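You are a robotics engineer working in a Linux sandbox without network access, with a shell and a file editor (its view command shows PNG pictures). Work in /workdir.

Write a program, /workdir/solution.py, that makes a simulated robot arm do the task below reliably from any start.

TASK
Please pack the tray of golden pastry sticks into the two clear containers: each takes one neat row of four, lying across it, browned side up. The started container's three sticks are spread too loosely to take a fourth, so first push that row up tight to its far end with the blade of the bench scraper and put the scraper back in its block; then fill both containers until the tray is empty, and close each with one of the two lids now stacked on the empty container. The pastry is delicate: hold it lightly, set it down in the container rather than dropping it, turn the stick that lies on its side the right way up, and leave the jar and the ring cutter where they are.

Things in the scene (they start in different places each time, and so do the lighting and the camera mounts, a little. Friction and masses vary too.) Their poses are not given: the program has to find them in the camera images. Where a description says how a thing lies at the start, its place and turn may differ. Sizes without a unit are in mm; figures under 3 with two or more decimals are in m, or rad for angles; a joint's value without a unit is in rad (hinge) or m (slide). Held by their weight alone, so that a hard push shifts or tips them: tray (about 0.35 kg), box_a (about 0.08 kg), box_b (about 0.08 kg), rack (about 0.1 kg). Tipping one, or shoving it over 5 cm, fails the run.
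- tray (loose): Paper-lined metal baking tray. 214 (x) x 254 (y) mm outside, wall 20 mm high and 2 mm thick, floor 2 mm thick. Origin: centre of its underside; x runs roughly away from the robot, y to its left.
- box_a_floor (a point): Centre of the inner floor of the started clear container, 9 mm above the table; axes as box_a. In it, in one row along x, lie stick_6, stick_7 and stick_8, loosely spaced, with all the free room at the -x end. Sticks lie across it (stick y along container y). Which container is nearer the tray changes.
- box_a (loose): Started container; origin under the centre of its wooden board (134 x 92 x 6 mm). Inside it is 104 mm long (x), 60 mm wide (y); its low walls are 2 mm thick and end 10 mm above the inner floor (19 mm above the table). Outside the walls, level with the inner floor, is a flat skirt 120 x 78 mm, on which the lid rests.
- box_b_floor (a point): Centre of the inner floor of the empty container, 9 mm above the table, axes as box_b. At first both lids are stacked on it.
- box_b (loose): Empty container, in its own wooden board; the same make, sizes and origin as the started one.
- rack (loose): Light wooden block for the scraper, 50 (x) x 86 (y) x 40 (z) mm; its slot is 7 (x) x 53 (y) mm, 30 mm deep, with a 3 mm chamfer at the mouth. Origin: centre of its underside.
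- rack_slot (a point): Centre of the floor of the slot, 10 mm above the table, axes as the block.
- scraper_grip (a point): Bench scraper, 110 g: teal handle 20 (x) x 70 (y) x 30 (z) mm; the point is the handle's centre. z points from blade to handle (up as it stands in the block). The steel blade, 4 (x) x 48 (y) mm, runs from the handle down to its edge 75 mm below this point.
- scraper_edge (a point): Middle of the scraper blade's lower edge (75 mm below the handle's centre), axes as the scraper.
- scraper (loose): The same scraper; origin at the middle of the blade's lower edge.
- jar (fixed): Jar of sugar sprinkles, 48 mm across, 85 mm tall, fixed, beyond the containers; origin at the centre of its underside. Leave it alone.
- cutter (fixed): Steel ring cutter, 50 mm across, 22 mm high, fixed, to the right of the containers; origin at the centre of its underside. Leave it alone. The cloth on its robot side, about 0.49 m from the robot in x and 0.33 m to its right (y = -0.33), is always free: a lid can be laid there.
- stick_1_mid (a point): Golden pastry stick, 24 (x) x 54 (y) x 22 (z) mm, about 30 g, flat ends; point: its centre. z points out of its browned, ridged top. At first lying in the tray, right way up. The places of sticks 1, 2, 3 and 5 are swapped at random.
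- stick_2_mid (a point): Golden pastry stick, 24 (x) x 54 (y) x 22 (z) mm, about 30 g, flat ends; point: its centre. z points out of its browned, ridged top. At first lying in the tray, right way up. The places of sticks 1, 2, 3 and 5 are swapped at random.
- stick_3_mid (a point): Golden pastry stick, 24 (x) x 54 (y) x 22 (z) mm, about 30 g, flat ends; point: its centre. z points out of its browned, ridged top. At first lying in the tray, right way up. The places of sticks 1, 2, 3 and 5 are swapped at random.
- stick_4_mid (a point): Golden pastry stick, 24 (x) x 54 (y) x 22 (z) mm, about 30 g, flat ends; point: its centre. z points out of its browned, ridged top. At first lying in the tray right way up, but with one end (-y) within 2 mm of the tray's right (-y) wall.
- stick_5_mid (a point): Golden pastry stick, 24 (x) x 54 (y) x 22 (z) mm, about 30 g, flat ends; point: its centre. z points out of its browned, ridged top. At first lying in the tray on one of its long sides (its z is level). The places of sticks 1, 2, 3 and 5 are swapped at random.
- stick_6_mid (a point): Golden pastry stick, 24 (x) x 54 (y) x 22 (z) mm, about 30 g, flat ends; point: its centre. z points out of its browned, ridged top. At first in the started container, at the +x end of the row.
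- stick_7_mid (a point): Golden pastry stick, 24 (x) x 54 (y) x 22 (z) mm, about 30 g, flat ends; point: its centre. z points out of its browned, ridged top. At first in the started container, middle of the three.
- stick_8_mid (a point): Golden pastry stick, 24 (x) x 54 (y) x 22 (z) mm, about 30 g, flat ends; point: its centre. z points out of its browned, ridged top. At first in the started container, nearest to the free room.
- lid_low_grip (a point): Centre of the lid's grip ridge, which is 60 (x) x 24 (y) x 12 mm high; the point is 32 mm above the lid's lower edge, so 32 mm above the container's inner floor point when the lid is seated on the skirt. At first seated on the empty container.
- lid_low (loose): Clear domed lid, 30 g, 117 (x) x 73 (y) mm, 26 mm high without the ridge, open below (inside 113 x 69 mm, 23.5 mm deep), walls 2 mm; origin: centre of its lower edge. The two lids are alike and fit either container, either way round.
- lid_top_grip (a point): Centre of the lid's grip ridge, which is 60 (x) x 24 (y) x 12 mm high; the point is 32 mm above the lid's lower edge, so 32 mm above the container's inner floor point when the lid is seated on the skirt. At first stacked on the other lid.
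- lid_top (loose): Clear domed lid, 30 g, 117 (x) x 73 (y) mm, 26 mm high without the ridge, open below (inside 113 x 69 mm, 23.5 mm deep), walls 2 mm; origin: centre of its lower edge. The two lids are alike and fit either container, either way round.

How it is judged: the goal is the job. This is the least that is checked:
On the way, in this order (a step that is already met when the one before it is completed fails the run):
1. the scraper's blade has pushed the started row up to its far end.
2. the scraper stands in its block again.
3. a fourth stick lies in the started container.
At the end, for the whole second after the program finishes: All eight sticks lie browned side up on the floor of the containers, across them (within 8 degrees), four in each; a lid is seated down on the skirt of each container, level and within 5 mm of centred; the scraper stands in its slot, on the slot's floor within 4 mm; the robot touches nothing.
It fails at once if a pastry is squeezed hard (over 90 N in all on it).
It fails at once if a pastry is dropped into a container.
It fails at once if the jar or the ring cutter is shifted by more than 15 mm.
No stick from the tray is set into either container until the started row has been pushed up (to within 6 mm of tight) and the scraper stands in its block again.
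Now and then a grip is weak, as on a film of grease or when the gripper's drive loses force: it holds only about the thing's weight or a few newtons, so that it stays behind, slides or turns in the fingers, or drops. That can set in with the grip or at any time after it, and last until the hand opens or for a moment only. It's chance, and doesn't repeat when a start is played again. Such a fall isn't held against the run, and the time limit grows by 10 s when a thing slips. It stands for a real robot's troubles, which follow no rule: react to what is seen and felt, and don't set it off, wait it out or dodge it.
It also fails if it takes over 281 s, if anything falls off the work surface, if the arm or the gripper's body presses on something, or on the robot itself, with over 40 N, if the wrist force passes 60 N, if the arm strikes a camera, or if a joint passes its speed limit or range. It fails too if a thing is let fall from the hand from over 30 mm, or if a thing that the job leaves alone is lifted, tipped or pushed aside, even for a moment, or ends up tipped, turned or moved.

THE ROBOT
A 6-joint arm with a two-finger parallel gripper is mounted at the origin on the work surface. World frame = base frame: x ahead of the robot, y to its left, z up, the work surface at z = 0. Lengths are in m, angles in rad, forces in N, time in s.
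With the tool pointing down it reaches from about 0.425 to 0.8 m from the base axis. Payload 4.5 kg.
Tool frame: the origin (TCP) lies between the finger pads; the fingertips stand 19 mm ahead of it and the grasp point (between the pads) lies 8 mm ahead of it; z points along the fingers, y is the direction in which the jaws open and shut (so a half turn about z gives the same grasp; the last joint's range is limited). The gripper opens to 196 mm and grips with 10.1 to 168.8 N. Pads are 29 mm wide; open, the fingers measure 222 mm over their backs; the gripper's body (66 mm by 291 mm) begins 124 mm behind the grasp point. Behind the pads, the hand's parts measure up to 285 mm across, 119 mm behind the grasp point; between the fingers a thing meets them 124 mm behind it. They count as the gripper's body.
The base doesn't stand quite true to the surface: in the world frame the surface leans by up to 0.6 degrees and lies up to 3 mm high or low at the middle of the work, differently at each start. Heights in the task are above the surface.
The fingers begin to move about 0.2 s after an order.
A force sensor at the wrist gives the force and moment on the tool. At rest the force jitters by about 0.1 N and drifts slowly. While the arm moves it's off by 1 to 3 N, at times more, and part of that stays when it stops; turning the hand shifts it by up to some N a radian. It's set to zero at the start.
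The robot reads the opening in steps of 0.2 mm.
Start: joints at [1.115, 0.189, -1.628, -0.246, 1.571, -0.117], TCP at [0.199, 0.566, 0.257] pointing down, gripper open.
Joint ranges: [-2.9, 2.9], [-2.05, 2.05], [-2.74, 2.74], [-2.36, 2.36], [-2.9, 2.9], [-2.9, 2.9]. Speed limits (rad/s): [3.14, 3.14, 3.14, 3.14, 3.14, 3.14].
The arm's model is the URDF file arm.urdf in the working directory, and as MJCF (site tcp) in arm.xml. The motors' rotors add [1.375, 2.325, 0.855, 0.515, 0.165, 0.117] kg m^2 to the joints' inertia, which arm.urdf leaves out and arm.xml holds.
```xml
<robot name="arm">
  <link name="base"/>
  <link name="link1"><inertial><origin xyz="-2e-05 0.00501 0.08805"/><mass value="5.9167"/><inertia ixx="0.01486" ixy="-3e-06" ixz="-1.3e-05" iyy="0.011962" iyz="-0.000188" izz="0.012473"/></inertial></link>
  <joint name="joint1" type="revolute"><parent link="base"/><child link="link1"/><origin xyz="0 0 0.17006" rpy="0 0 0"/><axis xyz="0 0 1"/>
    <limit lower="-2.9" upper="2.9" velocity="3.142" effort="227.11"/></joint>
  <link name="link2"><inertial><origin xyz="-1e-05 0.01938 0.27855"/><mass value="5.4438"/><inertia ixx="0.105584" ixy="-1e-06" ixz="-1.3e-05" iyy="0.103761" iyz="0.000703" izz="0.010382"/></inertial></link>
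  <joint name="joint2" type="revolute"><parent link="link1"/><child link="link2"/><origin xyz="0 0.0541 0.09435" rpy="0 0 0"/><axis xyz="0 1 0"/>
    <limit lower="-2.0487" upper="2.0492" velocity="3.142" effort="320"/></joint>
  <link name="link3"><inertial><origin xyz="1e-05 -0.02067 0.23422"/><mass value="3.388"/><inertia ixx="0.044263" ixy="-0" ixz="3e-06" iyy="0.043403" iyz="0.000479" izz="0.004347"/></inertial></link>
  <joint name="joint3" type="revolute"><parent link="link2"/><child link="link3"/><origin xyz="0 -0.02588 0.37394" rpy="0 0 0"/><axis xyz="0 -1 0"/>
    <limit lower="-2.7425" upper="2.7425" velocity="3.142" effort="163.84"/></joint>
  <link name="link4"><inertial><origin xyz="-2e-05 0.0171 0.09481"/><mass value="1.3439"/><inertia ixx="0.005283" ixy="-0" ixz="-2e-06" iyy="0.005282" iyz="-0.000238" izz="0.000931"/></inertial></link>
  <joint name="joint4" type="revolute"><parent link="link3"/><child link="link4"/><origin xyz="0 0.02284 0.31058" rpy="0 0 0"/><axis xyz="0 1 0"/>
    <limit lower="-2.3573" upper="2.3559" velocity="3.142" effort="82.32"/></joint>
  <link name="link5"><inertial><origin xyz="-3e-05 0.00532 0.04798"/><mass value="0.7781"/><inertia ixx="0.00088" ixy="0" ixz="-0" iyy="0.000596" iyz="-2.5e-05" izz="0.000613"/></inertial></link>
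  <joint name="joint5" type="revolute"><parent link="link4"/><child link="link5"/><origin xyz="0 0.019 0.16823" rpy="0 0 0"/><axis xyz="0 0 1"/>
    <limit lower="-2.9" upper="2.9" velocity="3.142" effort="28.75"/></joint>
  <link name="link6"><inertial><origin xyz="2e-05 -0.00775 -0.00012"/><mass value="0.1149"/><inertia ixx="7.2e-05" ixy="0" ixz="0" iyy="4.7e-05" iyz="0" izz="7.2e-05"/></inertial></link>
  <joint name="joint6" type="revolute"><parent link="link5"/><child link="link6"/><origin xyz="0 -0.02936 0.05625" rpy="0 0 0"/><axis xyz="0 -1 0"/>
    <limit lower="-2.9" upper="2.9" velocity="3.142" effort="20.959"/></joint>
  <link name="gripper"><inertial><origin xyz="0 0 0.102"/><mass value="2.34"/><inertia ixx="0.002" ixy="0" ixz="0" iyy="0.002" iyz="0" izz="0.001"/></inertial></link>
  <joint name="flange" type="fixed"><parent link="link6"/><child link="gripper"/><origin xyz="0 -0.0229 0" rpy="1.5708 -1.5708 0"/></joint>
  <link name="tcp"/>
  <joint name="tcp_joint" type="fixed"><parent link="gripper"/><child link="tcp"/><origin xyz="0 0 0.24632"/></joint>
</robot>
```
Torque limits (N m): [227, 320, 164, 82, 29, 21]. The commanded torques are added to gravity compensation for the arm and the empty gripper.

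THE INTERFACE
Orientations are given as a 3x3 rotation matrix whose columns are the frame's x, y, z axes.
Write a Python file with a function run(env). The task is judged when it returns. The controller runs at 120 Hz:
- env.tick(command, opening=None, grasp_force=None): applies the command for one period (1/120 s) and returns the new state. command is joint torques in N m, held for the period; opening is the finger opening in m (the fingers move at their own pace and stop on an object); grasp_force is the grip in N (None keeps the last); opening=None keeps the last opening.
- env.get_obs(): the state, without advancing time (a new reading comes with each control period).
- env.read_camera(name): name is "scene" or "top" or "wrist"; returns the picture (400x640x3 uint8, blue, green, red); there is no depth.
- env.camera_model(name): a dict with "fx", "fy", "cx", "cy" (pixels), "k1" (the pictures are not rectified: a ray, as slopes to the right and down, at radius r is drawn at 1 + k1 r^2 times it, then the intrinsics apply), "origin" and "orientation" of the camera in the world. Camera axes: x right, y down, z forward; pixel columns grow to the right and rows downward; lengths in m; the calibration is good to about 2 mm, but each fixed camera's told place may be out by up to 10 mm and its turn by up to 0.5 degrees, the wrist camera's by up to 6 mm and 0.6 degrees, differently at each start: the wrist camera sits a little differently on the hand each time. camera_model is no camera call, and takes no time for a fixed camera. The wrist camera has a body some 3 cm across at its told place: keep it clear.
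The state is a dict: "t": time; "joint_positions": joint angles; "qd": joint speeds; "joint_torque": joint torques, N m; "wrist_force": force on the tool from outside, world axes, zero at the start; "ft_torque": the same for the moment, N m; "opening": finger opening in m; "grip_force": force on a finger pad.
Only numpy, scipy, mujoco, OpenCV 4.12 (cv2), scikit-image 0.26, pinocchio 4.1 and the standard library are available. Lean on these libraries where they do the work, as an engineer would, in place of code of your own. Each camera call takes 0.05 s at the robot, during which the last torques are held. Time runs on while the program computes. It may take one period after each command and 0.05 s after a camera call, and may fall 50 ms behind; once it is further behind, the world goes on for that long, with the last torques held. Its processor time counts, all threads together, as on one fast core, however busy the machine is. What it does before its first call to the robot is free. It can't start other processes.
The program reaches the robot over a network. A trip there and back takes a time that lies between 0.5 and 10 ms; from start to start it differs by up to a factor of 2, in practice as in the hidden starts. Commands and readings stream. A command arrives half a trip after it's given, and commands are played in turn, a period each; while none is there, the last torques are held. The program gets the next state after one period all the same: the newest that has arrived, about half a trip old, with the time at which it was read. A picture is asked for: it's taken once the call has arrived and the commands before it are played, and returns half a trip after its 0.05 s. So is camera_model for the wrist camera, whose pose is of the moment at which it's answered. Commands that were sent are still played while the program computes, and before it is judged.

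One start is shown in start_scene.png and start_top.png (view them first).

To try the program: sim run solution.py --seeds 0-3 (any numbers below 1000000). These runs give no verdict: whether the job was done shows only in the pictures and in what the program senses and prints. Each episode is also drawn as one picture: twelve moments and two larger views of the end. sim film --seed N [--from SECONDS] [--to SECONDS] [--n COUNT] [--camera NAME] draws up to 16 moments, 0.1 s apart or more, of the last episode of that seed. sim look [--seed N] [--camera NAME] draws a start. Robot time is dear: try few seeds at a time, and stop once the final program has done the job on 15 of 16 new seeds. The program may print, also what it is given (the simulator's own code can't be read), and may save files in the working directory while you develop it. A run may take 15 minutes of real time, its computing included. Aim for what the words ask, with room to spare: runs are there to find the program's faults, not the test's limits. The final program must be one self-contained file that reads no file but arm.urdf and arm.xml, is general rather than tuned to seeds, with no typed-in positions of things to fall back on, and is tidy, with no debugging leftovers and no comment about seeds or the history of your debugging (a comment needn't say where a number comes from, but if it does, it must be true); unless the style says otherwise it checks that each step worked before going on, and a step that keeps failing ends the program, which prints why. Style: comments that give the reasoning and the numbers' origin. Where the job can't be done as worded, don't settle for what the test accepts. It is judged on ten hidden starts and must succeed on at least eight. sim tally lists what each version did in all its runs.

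```bash
cd /workdir; ls -la; cat arm.xml; sim --help; nproc; free -g
```

View /workdir/start_scene.png

View /workdir/start_top.png

```text
total 736
drwxr-xr-x  3 agent agent   4096 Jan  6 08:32 .
drwxr-xr-x 23 root  root    4096 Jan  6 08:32 ..
-rw-r--r--  1 agent agent   3059 Jan  1  1970 arm.urdf
-rw-r--r--  1 agent agent   2099 Jan  1  1970 arm.xml
drwxr-xr-x  2 agent agent   4096 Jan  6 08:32 pics
-rw-r--r--  1 agent agent 392069 Jan  1  1970 start_scene.png
-rw-r--r--  1 agent agent 338186 Jan  1  1970 start_top.png
<mujoco model="arm">
  <compiler angle="radian" eulerseq="XYZ"/>
  <worldbody>
    <body name="link1" pos="0 0 0.17006" euler="0 0 0">
      <joint name="joint1" axis="0 0 1" range="-2.9 2.9" armature="1.38"/>
      <inertial pos="-2e-05 0.00501 0.08805" mass="5.9167" fullinertia="0.01486 0.011962 0.012473 -3e-06 -1.3e-05 -0.000188"/>
      <body name="link2" pos="0 0.0541 0.09435" euler="0 0 0">
        <joint name="joint2" axis="0 1 0" range="-2.0487 2.0492" armature="2.33"/>
        <inertial pos="-1e-05 0.01938 0.27855" mass="5.4438" fullinertia="0.105584 0.103761 0.010382 -1e-06 -1.3e-05 0.000703"/>
        <body name="link3" pos="0 -0.02588 0.37394" euler="0 0 0">
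          <joint name="joint3" axis="0 -1 0" range="-2.7425 2.7425" armature="0.855"/>
          <inertial pos="1e-05 -0.02067 0.23422" mass="3.388" fullinertia="0.044263 0.043403 0.004347 -0 3e-06 0.000479"/>
          <body name="link4" pos="0 0.02284 0.31058" euler="0 0 0">
            <joint name="joint4" axis="0 1 0" range="-2.3573 2.3559" armature="0.515"/>
            <inertial pos="-2e-05 0.0171 0.09481" mass="1.3439" fullinertia="0.005283 0.005282 0.000931 -0 -2e-06 -0.000238"/>
            <body name="link5" pos="0 0.019 0.16823" euler="0 0 0">
              <joint name="joint5" axis="0 0 1" range="-2.9 2.9" armature="0.165"/>
              <inertial pos="-3e-05 0.00532 0.04798" mass="0.7781" fullinertia="0.00088 0.000596 0.000613 0 -0 -2.5e-05"/>
              <body name="link6" pos="0 -0.02936 0.05625" euler="0 0 0">
                <joint name="joint6" axis="0 -1 0" range="-2.9 2.9" armature="0.117"/>
                <inertial pos="2e-05 -0.00775 -0.00012" mass="0.1149" fullinertia="7.2e-05 4.7e-05 7.2e-05 0 0 0"/>
                <body name="gripper" pos="0 -0.0229 0" euler="1.5708 -1.5708 0">
                  <inertial pos="0 0 0.102" mass="2.34" diaginertia="0.002 0.002 0.001"/>
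                  <site name="tcp" pos="0 0 0.24632"/>
                </body>
              </body>
            </body>
          </body>
        </body>
      </body>
    </body>
  </worldbody>
</mujoco>usage: sim [-h] {run,look,film,tally} ...

positional arguments:
  {run,look,film,tally}

options:
  -h, --help            show this help message and exit
4
               total        used        free      shared  buff/cache   available
Mem:               7           0           6           0           0           7
Swap:              0           0           0
```

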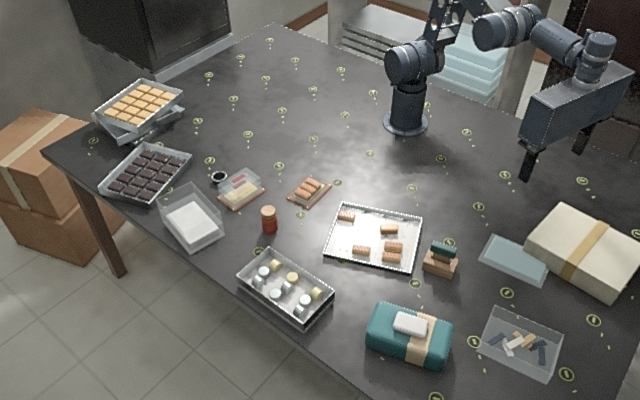

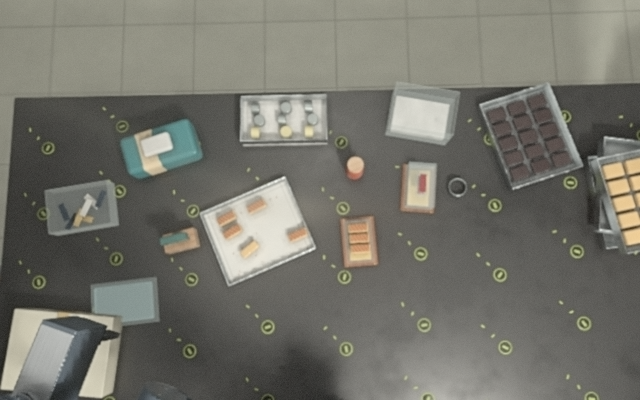

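```bash
cd /workdir; for c in run look film tally; do sim $c --help; done; ls pics; for s in 0 1 2 3; do sim look --seed $s --camera top; done; sim look --seed 0 --camera wrist; ls pics; python3 -c "import mujoco,sys;print(mujoco.__version__,sys.version)"; python3 -c "import matplotlib"
```

```text
usage: sim run [-h] [--seeds SEEDS] [--film] program

positional arguments:
  program

options:
  -h, --help     show this help message and exit
  --seeds SEEDS
  --film
usage: sim look [-h] [--seed SEED] [--camera CAMERA]

options:
  -h, --help       show this help message and exit
  --seed SEED
  --camera CAMERA
usage: sim film [-h] [--seed SEED] [--from START] [--to STOP] [--n N]
                [--camera CAMERA]

options:
  -h, --help       show this help message and exit
  --seed SEED
  --from START
  --to STOP
  --n N
  --camera CAMERA
usage: sim tally [-h] [program]

positional arguments:
  program

options:
  -h, --help  show this help message and exit
picture: /workdir/pics/look_1.png
picture: /workdir/pics/look_2.png
picture: /workdir/pics/look_3.png
picture: /workdir/pics/look_4.png
picture: /workdir/pics/look_5.png
look_1.png
look_2.png
look_3.png
look_4.png
look_5.png
3.10.0 3.13.15 (main, Aug  5 2026, 12:25:43) [GCC 15.3.0]
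Traceback (most recent call last):
  File "<string>", line 1, in <module>
    import matplotlib
ModuleNotFoundError: No module named 'matplotlib'
```

```bash
cd /workdir; python3 -c "
import cv2,numpy as np
im=[cv2.imread(f'pics/look_{i}.png') for i in range(1,6)]
print([i.shape for i in im])
cv2.imwrite('m.png',np.vstack([np.hstack(im[:2]),np.hstack(im[2:4])]))
"
```

View /workdir/m.png

View /workdir/pics/look_5.png

```text
[(400, 640, 3), (400, 640, 3), (400, 640, 3), (400, 640, 3), (400, 640, 3)]
```

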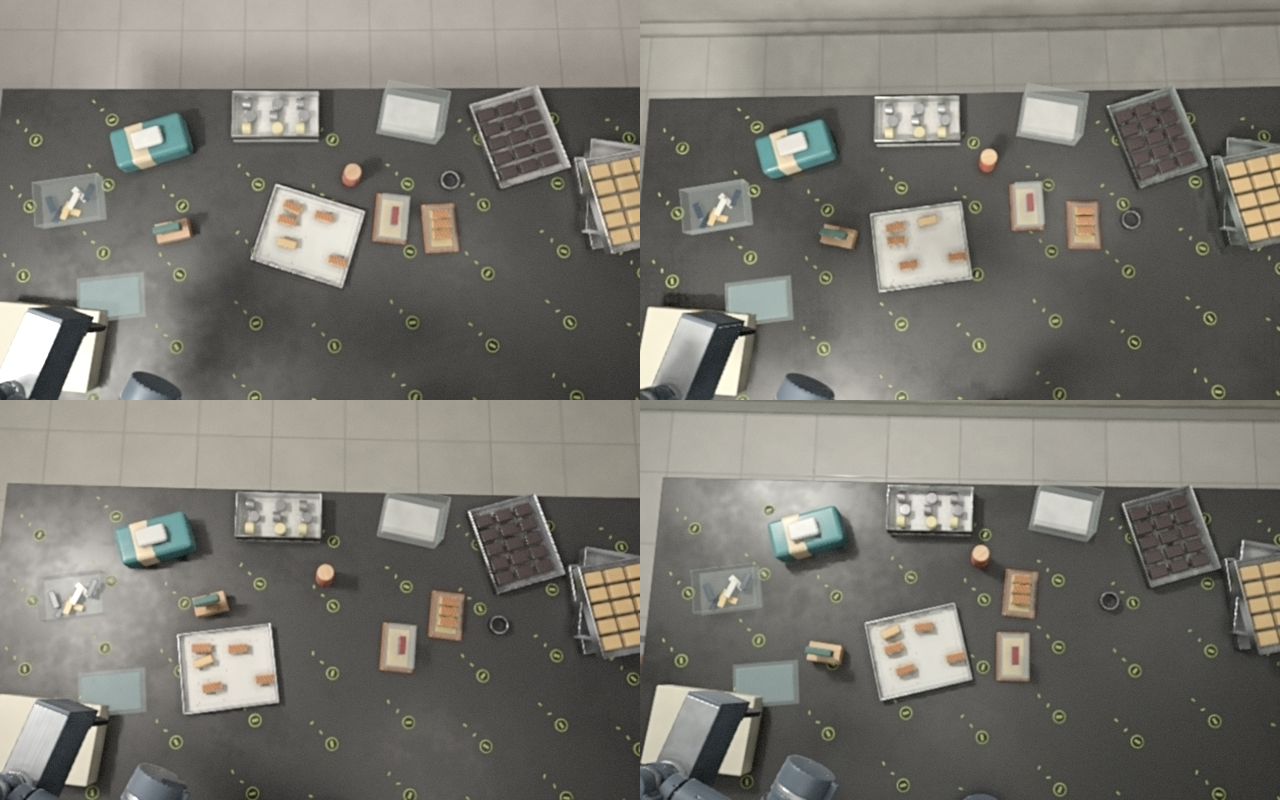

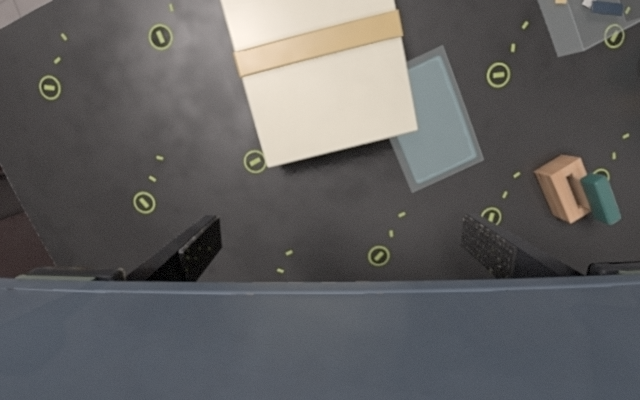

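```bash
mkdir -p /workdir/dev /workdir/data; cd /workdir; cat > dev/p0.py <<'EOF'
import numpy as np, pinocchio as pin, pickle, time, os, sys
np.set_printoptions(precision=4,suppress=True,linewidth=150)
def run(env):
    print(os.getcwd(), sys.path[:3], [a for a in dir(env) if not a.startswith('_')])
    m=pin.buildModelFromUrdf('arm.urdf'); m.armature[:]=[1.375,2.325,.855,.515,.165,.117]; m.gravity.setZero(); d=m.createData()
    f=m.getFrameId('tcp')
    o=env.get_obs(); print(o)
    q0=np.array(o['joint_positions'])
    pin.framesForwardKinematics(m,d,q0); T=d.oMf[f].homogeneous.copy(); print(T)
    for n in ['scene','top','wrist']:
        c=env.camera_model(n); print(n,c)
    W=np.eye(4); W[:3,:3]=c['orientation']; W[:3,3]=c['origin']; print(np.linalg.inv(T)@W)
    log=[]
    for i in range(720):
        t=i/120
        w=2*np.pi/2.0; A=np.array([-.1,-.06,.06,.1,.1,.1])*(1 if t<2 else .1 if t<4 else 0)
        qr=q0+A*(1-np.cos(w*t)); vr=A*w*np.sin(w*t); ar=A*w*w*np.cos(w*t)
        q=np.array(o['joint_positions']); v=np.array(o['qd'])
        tau=pin.rnea(m,d,q,vr,ar+225*(qr-q)+27*(vr-v)).copy()
        op=None
        if i==240: op=0.05
        if i==480: op=0.0
        o=env.tick(tau,op,15 if i==0 else None)
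        log.append((t,qr,vr,tau,o))
    pickle.dump(log,open('data/p0.pkl','wb'))
    t0=o['t']; im=env.read_camera('wrist'); o=env.tick(tau); print(o['t']-t0)
    import cv2; cv2.imwrite('data/closed.png',im)
    for i in range(3):
        t0=o['t'];o=env.tick(tau); print(o['t']-t0)
EOF
time sim run dev/p0.py --seeds 0
```

```text
seed 0: ran (7.41 s)
  peaks (forces smoothed over 0.04 s; joint_speed as a share of its limit): {'wrist_N': 2.05, 'joint_speed': 0.1}
  printed:
    {'t': 0.0, 'joint_positions': array([ 1.115 ,  0.1893, -1.6287, -0.2456,  1.5708, -0.1171]), 'qd': array([ 0.0007, -0.0004, -0.0014, -0.0006, -0.0011, -0.    ]), 'joint_torque': array([ -0.0651, -37.5171,  29.1866,  -8.1855,  -0.0089,   0.0018]), 'wrist_force': array([0., 0., 0.]), 'ft_torque': array([-0.    , -0.0004,  0.0003]), 'grip_force': 0.0, 'opening': 0.19656}
    [[ 0.3323  0.9432 -0.0007  0.1992]
     [ 0.9432 -0.3323 -0.0014  0.5655]
     [-0.0016 -0.0002 -1.      0.2567]
     [ 0.      0.      0.      1.    ]]
    scene {'fx': 522.3796343295808, 'fy': 522.3796343295808, 'cx': 315.3244789774806, 'cy': 193.94853426939778, 'k1': 0.020753835096017536, 'origin': array([1.4309, 0.7565, 1.215 ]), 'orientation': array([[-0.643 ,  0.5464, -0.5367],
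           [ 0.7657,  0.4727, -0.4361],
           [ 0.0154, -0.6914, -0.7223]])}
    top {'fx': 516.0502684957459, 'fy': 516.0502684957459, 'cx': 315.7275548523415, 'cy': 203.8233065524191, 'k1': 0.02372437759621771, 'origin': array([0.3776, 0.0444, 1.4269]), 'orientation': array([[-0.0102, -0.9858,  0.1674],
           [-0.9999,  0.0108,  0.0029],
           [-0.0047, -0.1674, -0.9859]])}
    wrist {'fx': 317.0458658589631, 'fy': 317.0458658589631, 'cx': 322.2546161953223, 'cy': 195.08065393345032, 'k1': -0.06178127380753422, 'origin': array([0.2144, 0.651 , 0.4826]), 'orientation': array([[ 0.9432, -0.3228, -0.0785],
           [-0.3322, -0.9172, -0.22  ],
           [-0.001 ,  0.2336, -0.9723]])}
    [[ 0.0001 -0.9727 -0.2321  0.0853]
     [ 1.      0.0003 -0.0007 -0.0141]
     [ 0.0008 -0.2321  0.9727 -0.226 ]
     [ 0.      0.      0.      1.    ]]
    0.06669999999999998
    0.008300000000000196
    0.008399999999999963
    0.008299999999999308
seed 0 drawn, picture: /workdir/pics/film_1_0.png
1 run

real	0m5.184s
user	0m0.023s
sys	0m0.000s
```

```bash
cd /workdir; python3 -c "
import pickle,numpy as np
np.set_printoptions(precision=3,suppress=True,linewidth=200)
L=pickle.load(open('data/p0.pkl','rb'))
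for t,qr,vr,tau,o in L[::12]:
    print('%.3f %.3f'%(t,o['t']),1000*(qr-o['joint_positions']),tau,o['opening'],round(o['grip_force'],2),o['wrist_force'])
q=np.array([l[4]['joint_positions'] for l in L[-60:]]);v=np.array([l[4]['qd'] for l in L[-60:]])
print(q.std(0)*1000,v.std(0)*1000)
"
```

View /workdir/data/closed.png

View /workdir/pics/film_1_0.png

```text
0.000 0.017 [-0.024 -0.047  0.063 -0.056  0.016 -0.034] [-2.948 -3.239  1.781  0.142  0.011  0.118] 0.19656 0.0 [0.106 0.014 0.002]
0.100 0.117 [-1.654 -2.069  1.373  4.245  4.305  4.187] [-5.828 -9.475  4.112  1.241  0.414  0.459] 0.19656 0.0 [-1.264  0.701 -1.245]
0.200 0.217 [-2.547 -3.3    2.193  8.069  8.547  8.252] [-5.32  -8.714  3.586  1.31   0.451  0.451] 0.19656 0.0 [-1.34   1.511 -1.38 ]
0.300 0.317 [-2.532 -3.488  2.273  9.161  9.737  9.232] [-4.692 -7.806  3.264  1.214  0.407  0.408] 0.19656 0.0 [-0.564  0.951  0.307]
0.400 0.417 [-2.414 -3.395  2.147  9.471 10.091  9.439] [-3.731 -6.861  2.662  1.205  0.434  0.371] 0.19656 0.0 [-1.325  0.334 -0.615]
0.500 0.517 [-2.48  -3.328  2.073  9.587 10.158  9.456] [-2.844 -5.723  2.122  1.155  0.416  0.326] 0.19656 0.0 [ 0.36   0.477 -1.002]
0.600 0.617 [-2.754 -3.409  2.223  9.81  10.208  9.475] [-1.899 -4.875  1.646  1.089  0.402  0.288] 0.19656 0.0 [-0.39   0.372 -0.375]
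0.700 0.717 [-3.151 -3.48   2.391 10.1   10.326  9.606] [-1.169 -3.944  1.273  0.974  0.378  0.238] 0.19656 0.0 [ 0.051 -1.021  0.287]
0.800 0.817 [-3.611 -3.791  2.701 10.418 10.511  9.906] [-0.461 -2.672  0.59   0.993  0.335  0.203] 0.19656 0.0 [-0.271 -0.606  1.43 ]
0.900 0.917 [-4.214 -4.092  3.008 10.704 10.668 10.206] [ 0.148 -2.233  0.388  0.857  0.32   0.171] 0.19656 0.0 [ 0.962 -1.298  0.027]
1.000 1.017 [-4.721 -4.523  3.436 11.121 10.928 10.545] [ 0.471 -1.864  0.201  0.79   0.298  0.149] 0.19656 0.0 [ 1.426 -0.388  0.495]
1.100 1.117 [-1.184 -1.635  1.137  6.216  5.963  5.646] [ 5.975  9.411 -4.364 -0.183 -0.116 -0.272] 0.19656 0.0 [ 1.736 -0.457  1.333]
1.200 1.217 [ 1.812  1.934 -1.178 -3.75  -4.118 -4.31 ] [ 5.378  9.533 -3.962 -1.444 -0.556 -0.498] 0.19656 0.0 [ 2.128 -0.707  0.388]
1.300 1.317 [ 2.685  2.871 -1.779 -7.758 -8.368 -8.332] [ 4.704  7.748 -3.398 -1.285 -0.476 -0.429] 0.19656 0.0 [-0.418 -0.383 -0.225]
1.400 1.417 [ 2.658  3.038 -1.943 -8.995 -9.503 -9.241] [ 4.031  6.566 -2.722 -1.189 -0.428 -0.377] 0.19656 0.0 [ 0.02  -0.209 -0.717]
1.500 1.517 [ 2.705  3.175 -2.011 -9.366 -9.83  -9.444] [ 3.111  5.465 -2.299 -1.083 -0.4   -0.329] 0.19656 0.0 [ 1.004  1.409 -0.497]
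1.600 1.617 [  2.738   3.375  -2.126  -9.793 -10.145  -9.526] [ 2.169  4.411 -1.594 -1.125 -0.39  -0.288] 0.19656 0.0 [-0.292  1.205  0.575]
1.700 1.717 [  3.047   3.662  -2.4   -10.167 -10.366  -9.72 ] [ 1.209  3.887 -1.401 -0.928 -0.378 -0.245] 0.19656 0.0 [ 0.264  2.088 -1.201]
1.800 1.817 [  3.456   4.079  -2.718 -10.67  -10.636  -9.917] [ 0.28   2.779 -0.665 -0.967 -0.364 -0.199] 0.19656 0.0 [-0.844  0.816 -1.668]
1.900 1.917 [  3.931   4.416  -3.189 -11.046 -10.992 -10.225] [-0.227  2.306 -0.483 -0.844 -0.337 -0.171] 0.19656 0.0 [-0.184  0.627 -1.199]
2.000 2.017 [  4.386   4.856  -3.65  -11.425 -11.155 -10.534] [ 1.847  4.909 -1.736 -0.953 -0.341 -0.256] 0.19656 0.0 [-0.948  0.756 -1.082]
2.100 2.117 [  3.988   4.511  -3.305 -10.696 -10.519 -10.066] [ 1.101  4.094 -1.38  -0.891 -0.34  -0.223] 0.19656 0.0 [-0.176  0.514 -0.566]
2.200 2.217 [ 2.518  3.746 -2.491 -9.314 -9.067 -8.635] [-0.535  2.216 -0.325 -0.823 -0.327 -0.161] 0.19656 0.0 [-0.104  0.407 -0.674]
2.300 2.317 [ 0.345  2.362 -1.143 -7.084 -6.873 -6.436] [-2.472 -0.094  0.779 -0.694 -0.328 -0.077] 0.1827 0.0 [-0.048  0.524 -0.602]
2.400 2.417 [-1.781  0.691  0.522 -4.252 -4.106 -3.666] [-2.905 -2.558  2.017 -0.614 -0.212  0.005] 0.1617 0.0 [-0.339  0.497 -0.677]
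2.500 2.517 [-2.674 -1.212  1.889 -1.185 -1.017 -0.571] [-2.411 -4.346  2.219 -0.235 -0.033  0.085] 0.13944 0.0 [-0.309 -0.107 -0.701]
2.600 2.617 [-3.22  -2.964  2.088  1.889  2.094  2.539] [-2.322 -5.926  2.097  0.112  0.101  0.159] 0.11739000000000001 0.0 [-0.013  0.148 -0.369]
2.700 2.717 [-3.573 -4.209  2.164  4.689  4.903  5.33 ] [-2.187 -5.27   1.795  0.53   0.198  0.215] 0.09513 0.0 [ 0.038  0.817 -1.244]
2.800 2.817 [-3.793 -4.387  2.597  6.935  7.075  7.572] [-2.242 -5.256  2.059  0.605  0.257  0.251] 0.07287 0.0 [-0.053  0.185 -0.054]
2.900 2.917 [-3.902 -4.499  2.933  8.326  8.54   8.977] [-2.023 -4.971  1.78   0.762  0.291  0.257] 0.05418 0.0 [ 0.433  0.062 -0.301]
3.000 3.017 [-4.065 -4.585  3.002  8.812  9.019  9.432] [-2.078 -4.967  1.791  0.63   0.257  0.239] 0.05061 0.0 [ 0.044  0.044 -0.11 ]
3.100 3.117 [-3.533 -4.35   2.667  8.342  8.488  8.914] [-0.976 -3.647  1.13   0.592  0.257  0.196] 0.049980000000000004 0.0 [ 0.22   0.102 -0.313]
3.200 3.217 [-2.133 -3.464  1.925  6.9    7.044  7.549] [ 0.654 -2.114  0.344  0.467  0.252  0.127] 0.049980000000000004 0.0 [ 0.204  0.164 -0.183]
3.300 3.317 [ 0.031 -2.161  0.579  4.65   4.883  5.278] [ 2.55   0.327 -0.939  0.404  0.236  0.05 ] 0.049980000000000004 0.0 [ 0.128  0.107 -0.347]
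3.400 3.417 [ 2.091 -0.41  -1.156  1.916  2.166  2.525] [ 2.826  2.834 -2.145  0.285  0.114 -0.034] 0.049980000000000004 0.0 [-0.158  0.034 -0.186]
3.500 3.517 [ 2.922  1.356 -2.42  -1.181 -1.034 -0.561] [ 2.447  4.735 -2.332 -0.057 -0.058 -0.118] 0.049980000000000004 0.0 [-0.141  0.613 -0.322]
3.600 3.617 [ 3.377  3.228 -2.549 -4.231 -4.131 -3.65 ] [ 2.218  5.73  -1.859 -0.534 -0.2   -0.19 ] 0.049980000000000004 0.0 [-0.446 -0.291 -0.625]
3.700 3.717 [ 3.67   4.189 -2.808 -7.056 -6.897 -6.391] [ 2.123  5.271 -1.895 -0.817 -0.302 -0.247] 0.049980000000000004 0.0 [-0.317  0.049 -0.576]
3.800 3.817 [ 3.932  4.533 -3.046 -9.24  -9.111 -8.656] [ 2.043  5.019 -1.791 -1.038 -0.366 -0.283] 0.049980000000000004 0.0 [ 0.481  0.004 -0.295]
3.900 3.917 [  4.115   4.614  -3.387 -10.714 -10.494 -10.068] [ 1.962  4.973 -1.84  -1.087 -0.39  -0.289] 0.049980000000000004 0.0 [-0.131  0.22  -0.543]
4.000 4.017 [  4.221   4.698  -3.477 -10.938 -10.971 -10.529] [ 2.333  5.295 -2.029 -0.937 -0.348 -0.279] 0.049980000000000004 0.0 [-0.609  0.41  -0.233]
4.100 4.117 [  4.284   4.697  -3.447 -10.778 -11.024 -10.554] [ 2.303  5.559 -2.151 -0.847 -0.352 -0.28 ] 0.049980000000000004 0.0 [-0.211  0.133 -0.129]
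4.200 4.217 [  4.256   4.715  -3.448 -10.859 -10.983 -10.556] [ 2.311  5.403 -2.112 -0.903 -0.354 -0.285] 0.049980000000000004 0.0 [-0.089  0.319 -0.008]
4.300 4.317 [  4.276   4.71   -3.439 -10.857 -11.026 -10.539] [ 2.327  5.404 -2.097 -0.911 -0.351 -0.277] 0.03633 0.0 [-0.201  0.407 -0.122]
4.400 4.417 [  4.239   4.693  -3.445 -10.781 -10.89  -10.555] [ 2.413  5.215 -2.002 -0.948 -0.34  -0.282] 0.015120000000000001 0.0 [-0.229  0.403 -0.127]
4.500 4.517 [  4.271   4.707  -3.447 -10.832 -10.898 -10.519] [ 2.434  5.205 -2.004 -0.934 -0.345 -0.283] 0.0018900000000000002 0.0 [-0.298  0.271 -0.258]
4.600 4.617 [  4.246   4.715  -3.404 -10.832 -10.879 -10.579] [ 2.423  5.127 -1.958 -0.958 -0.342 -0.28 ] 0.00042 0.0 [-0.316  0.115 -0.257]
4.700 4.717 [  4.221   4.685  -3.457 -10.873 -10.887 -10.517] [ 2.371  5.453 -2.047 -0.936 -0.335 -0.284] 0.00042 0.0 [-0.245  0.343 -0.147]
4.800 4.817 [  4.242   4.725  -3.46  -10.821 -10.901 -10.535] [ 2.361  5.476 -2.137 -0.899 -0.344 -0.276] 0.00042 0.0 [-0.243  0.322 -0.225]
4.900 4.917 [  4.246   4.686  -3.474 -10.879 -10.914 -10.562] [ 2.474  5.332 -2.04  -0.926 -0.337 -0.281] 0.00042 0.0 [-0.143  0.39  -0.073]
5.000 5.017 [  4.232   4.674  -3.413 -10.824 -10.932 -10.556] [ 2.329  5.268 -2.026 -0.935 -0.347 -0.284] 0.00042 0.0 [-0.334  0.242 -0.108]
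5.100 5.117 [  4.288   4.687  -3.449 -10.859 -10.843 -10.558] [ 2.321  5.343 -2.027 -0.935 -0.349 -0.278] 0.00042 0.0 [-0.308  0.213 -0.095]
5.200 5.217 [  4.261   4.73   -3.393 -10.824 -10.894 -10.56 ] [ 2.397  5.429 -2.119 -0.91  -0.345 -0.281] 0.00042 0.0 [-0.281  0.179 -0.051]
5.300 5.317 [  4.276   4.691  -3.46  -10.817 -10.95  -10.609] [ 2.311  5.327 -2.038 -0.932 -0.353 -0.28 ] 0.00042 0.0 [-0.384  0.184 -0.099]
5.400 5.417 [  4.243   4.697  -3.429 -10.819 -10.907 -10.578] [ 2.267  5.347 -1.959 -0.966 -0.343 -0.285] 0.00042 0.0 [-0.271  0.282 -0.22 ]
5.500 5.517 [  4.285   4.771  -3.48  -10.841 -10.897 -10.557] [ 2.317  5.035 -1.943 -0.975 -0.351 -0.28 ] 0.00042 0.0 [-0.384  0.156 -0.091]
5.600 5.617 [  4.269   4.736  -3.443 -10.839 -10.918 -10.541] [ 2.333  5.258 -1.968 -0.942 -0.346 -0.285] 0.00042 0.0 [-0.315  0.282  0.   ]
5.700 5.717 [  4.274   4.704  -3.46  -10.812 -10.862 -10.55 ] [ 2.313  5.446 -2.121 -0.915 -0.347 -0.285] 0.00042 0.0 [-0.277  0.378 -0.3  ]
5.800 5.817 [  4.261   4.701  -3.486 -10.808 -10.912 -10.545] [ 2.254  5.377 -2.006 -0.943 -0.348 -0.285] 0.00042 0.0 [-0.131  0.345 -0.112]
5.900 5.917 [  4.258   4.714  -3.461 -10.85  -10.913 -10.552] [ 2.312  5.271 -2.042 -0.937 -0.348 -0.281] 0.00042 0.0 [-0.143  0.271 -0.139]
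[0.023 0.027 0.024 0.025 0.028 0.029] [0.713 0.715 0.75  0.692 0.706 0.657]
```

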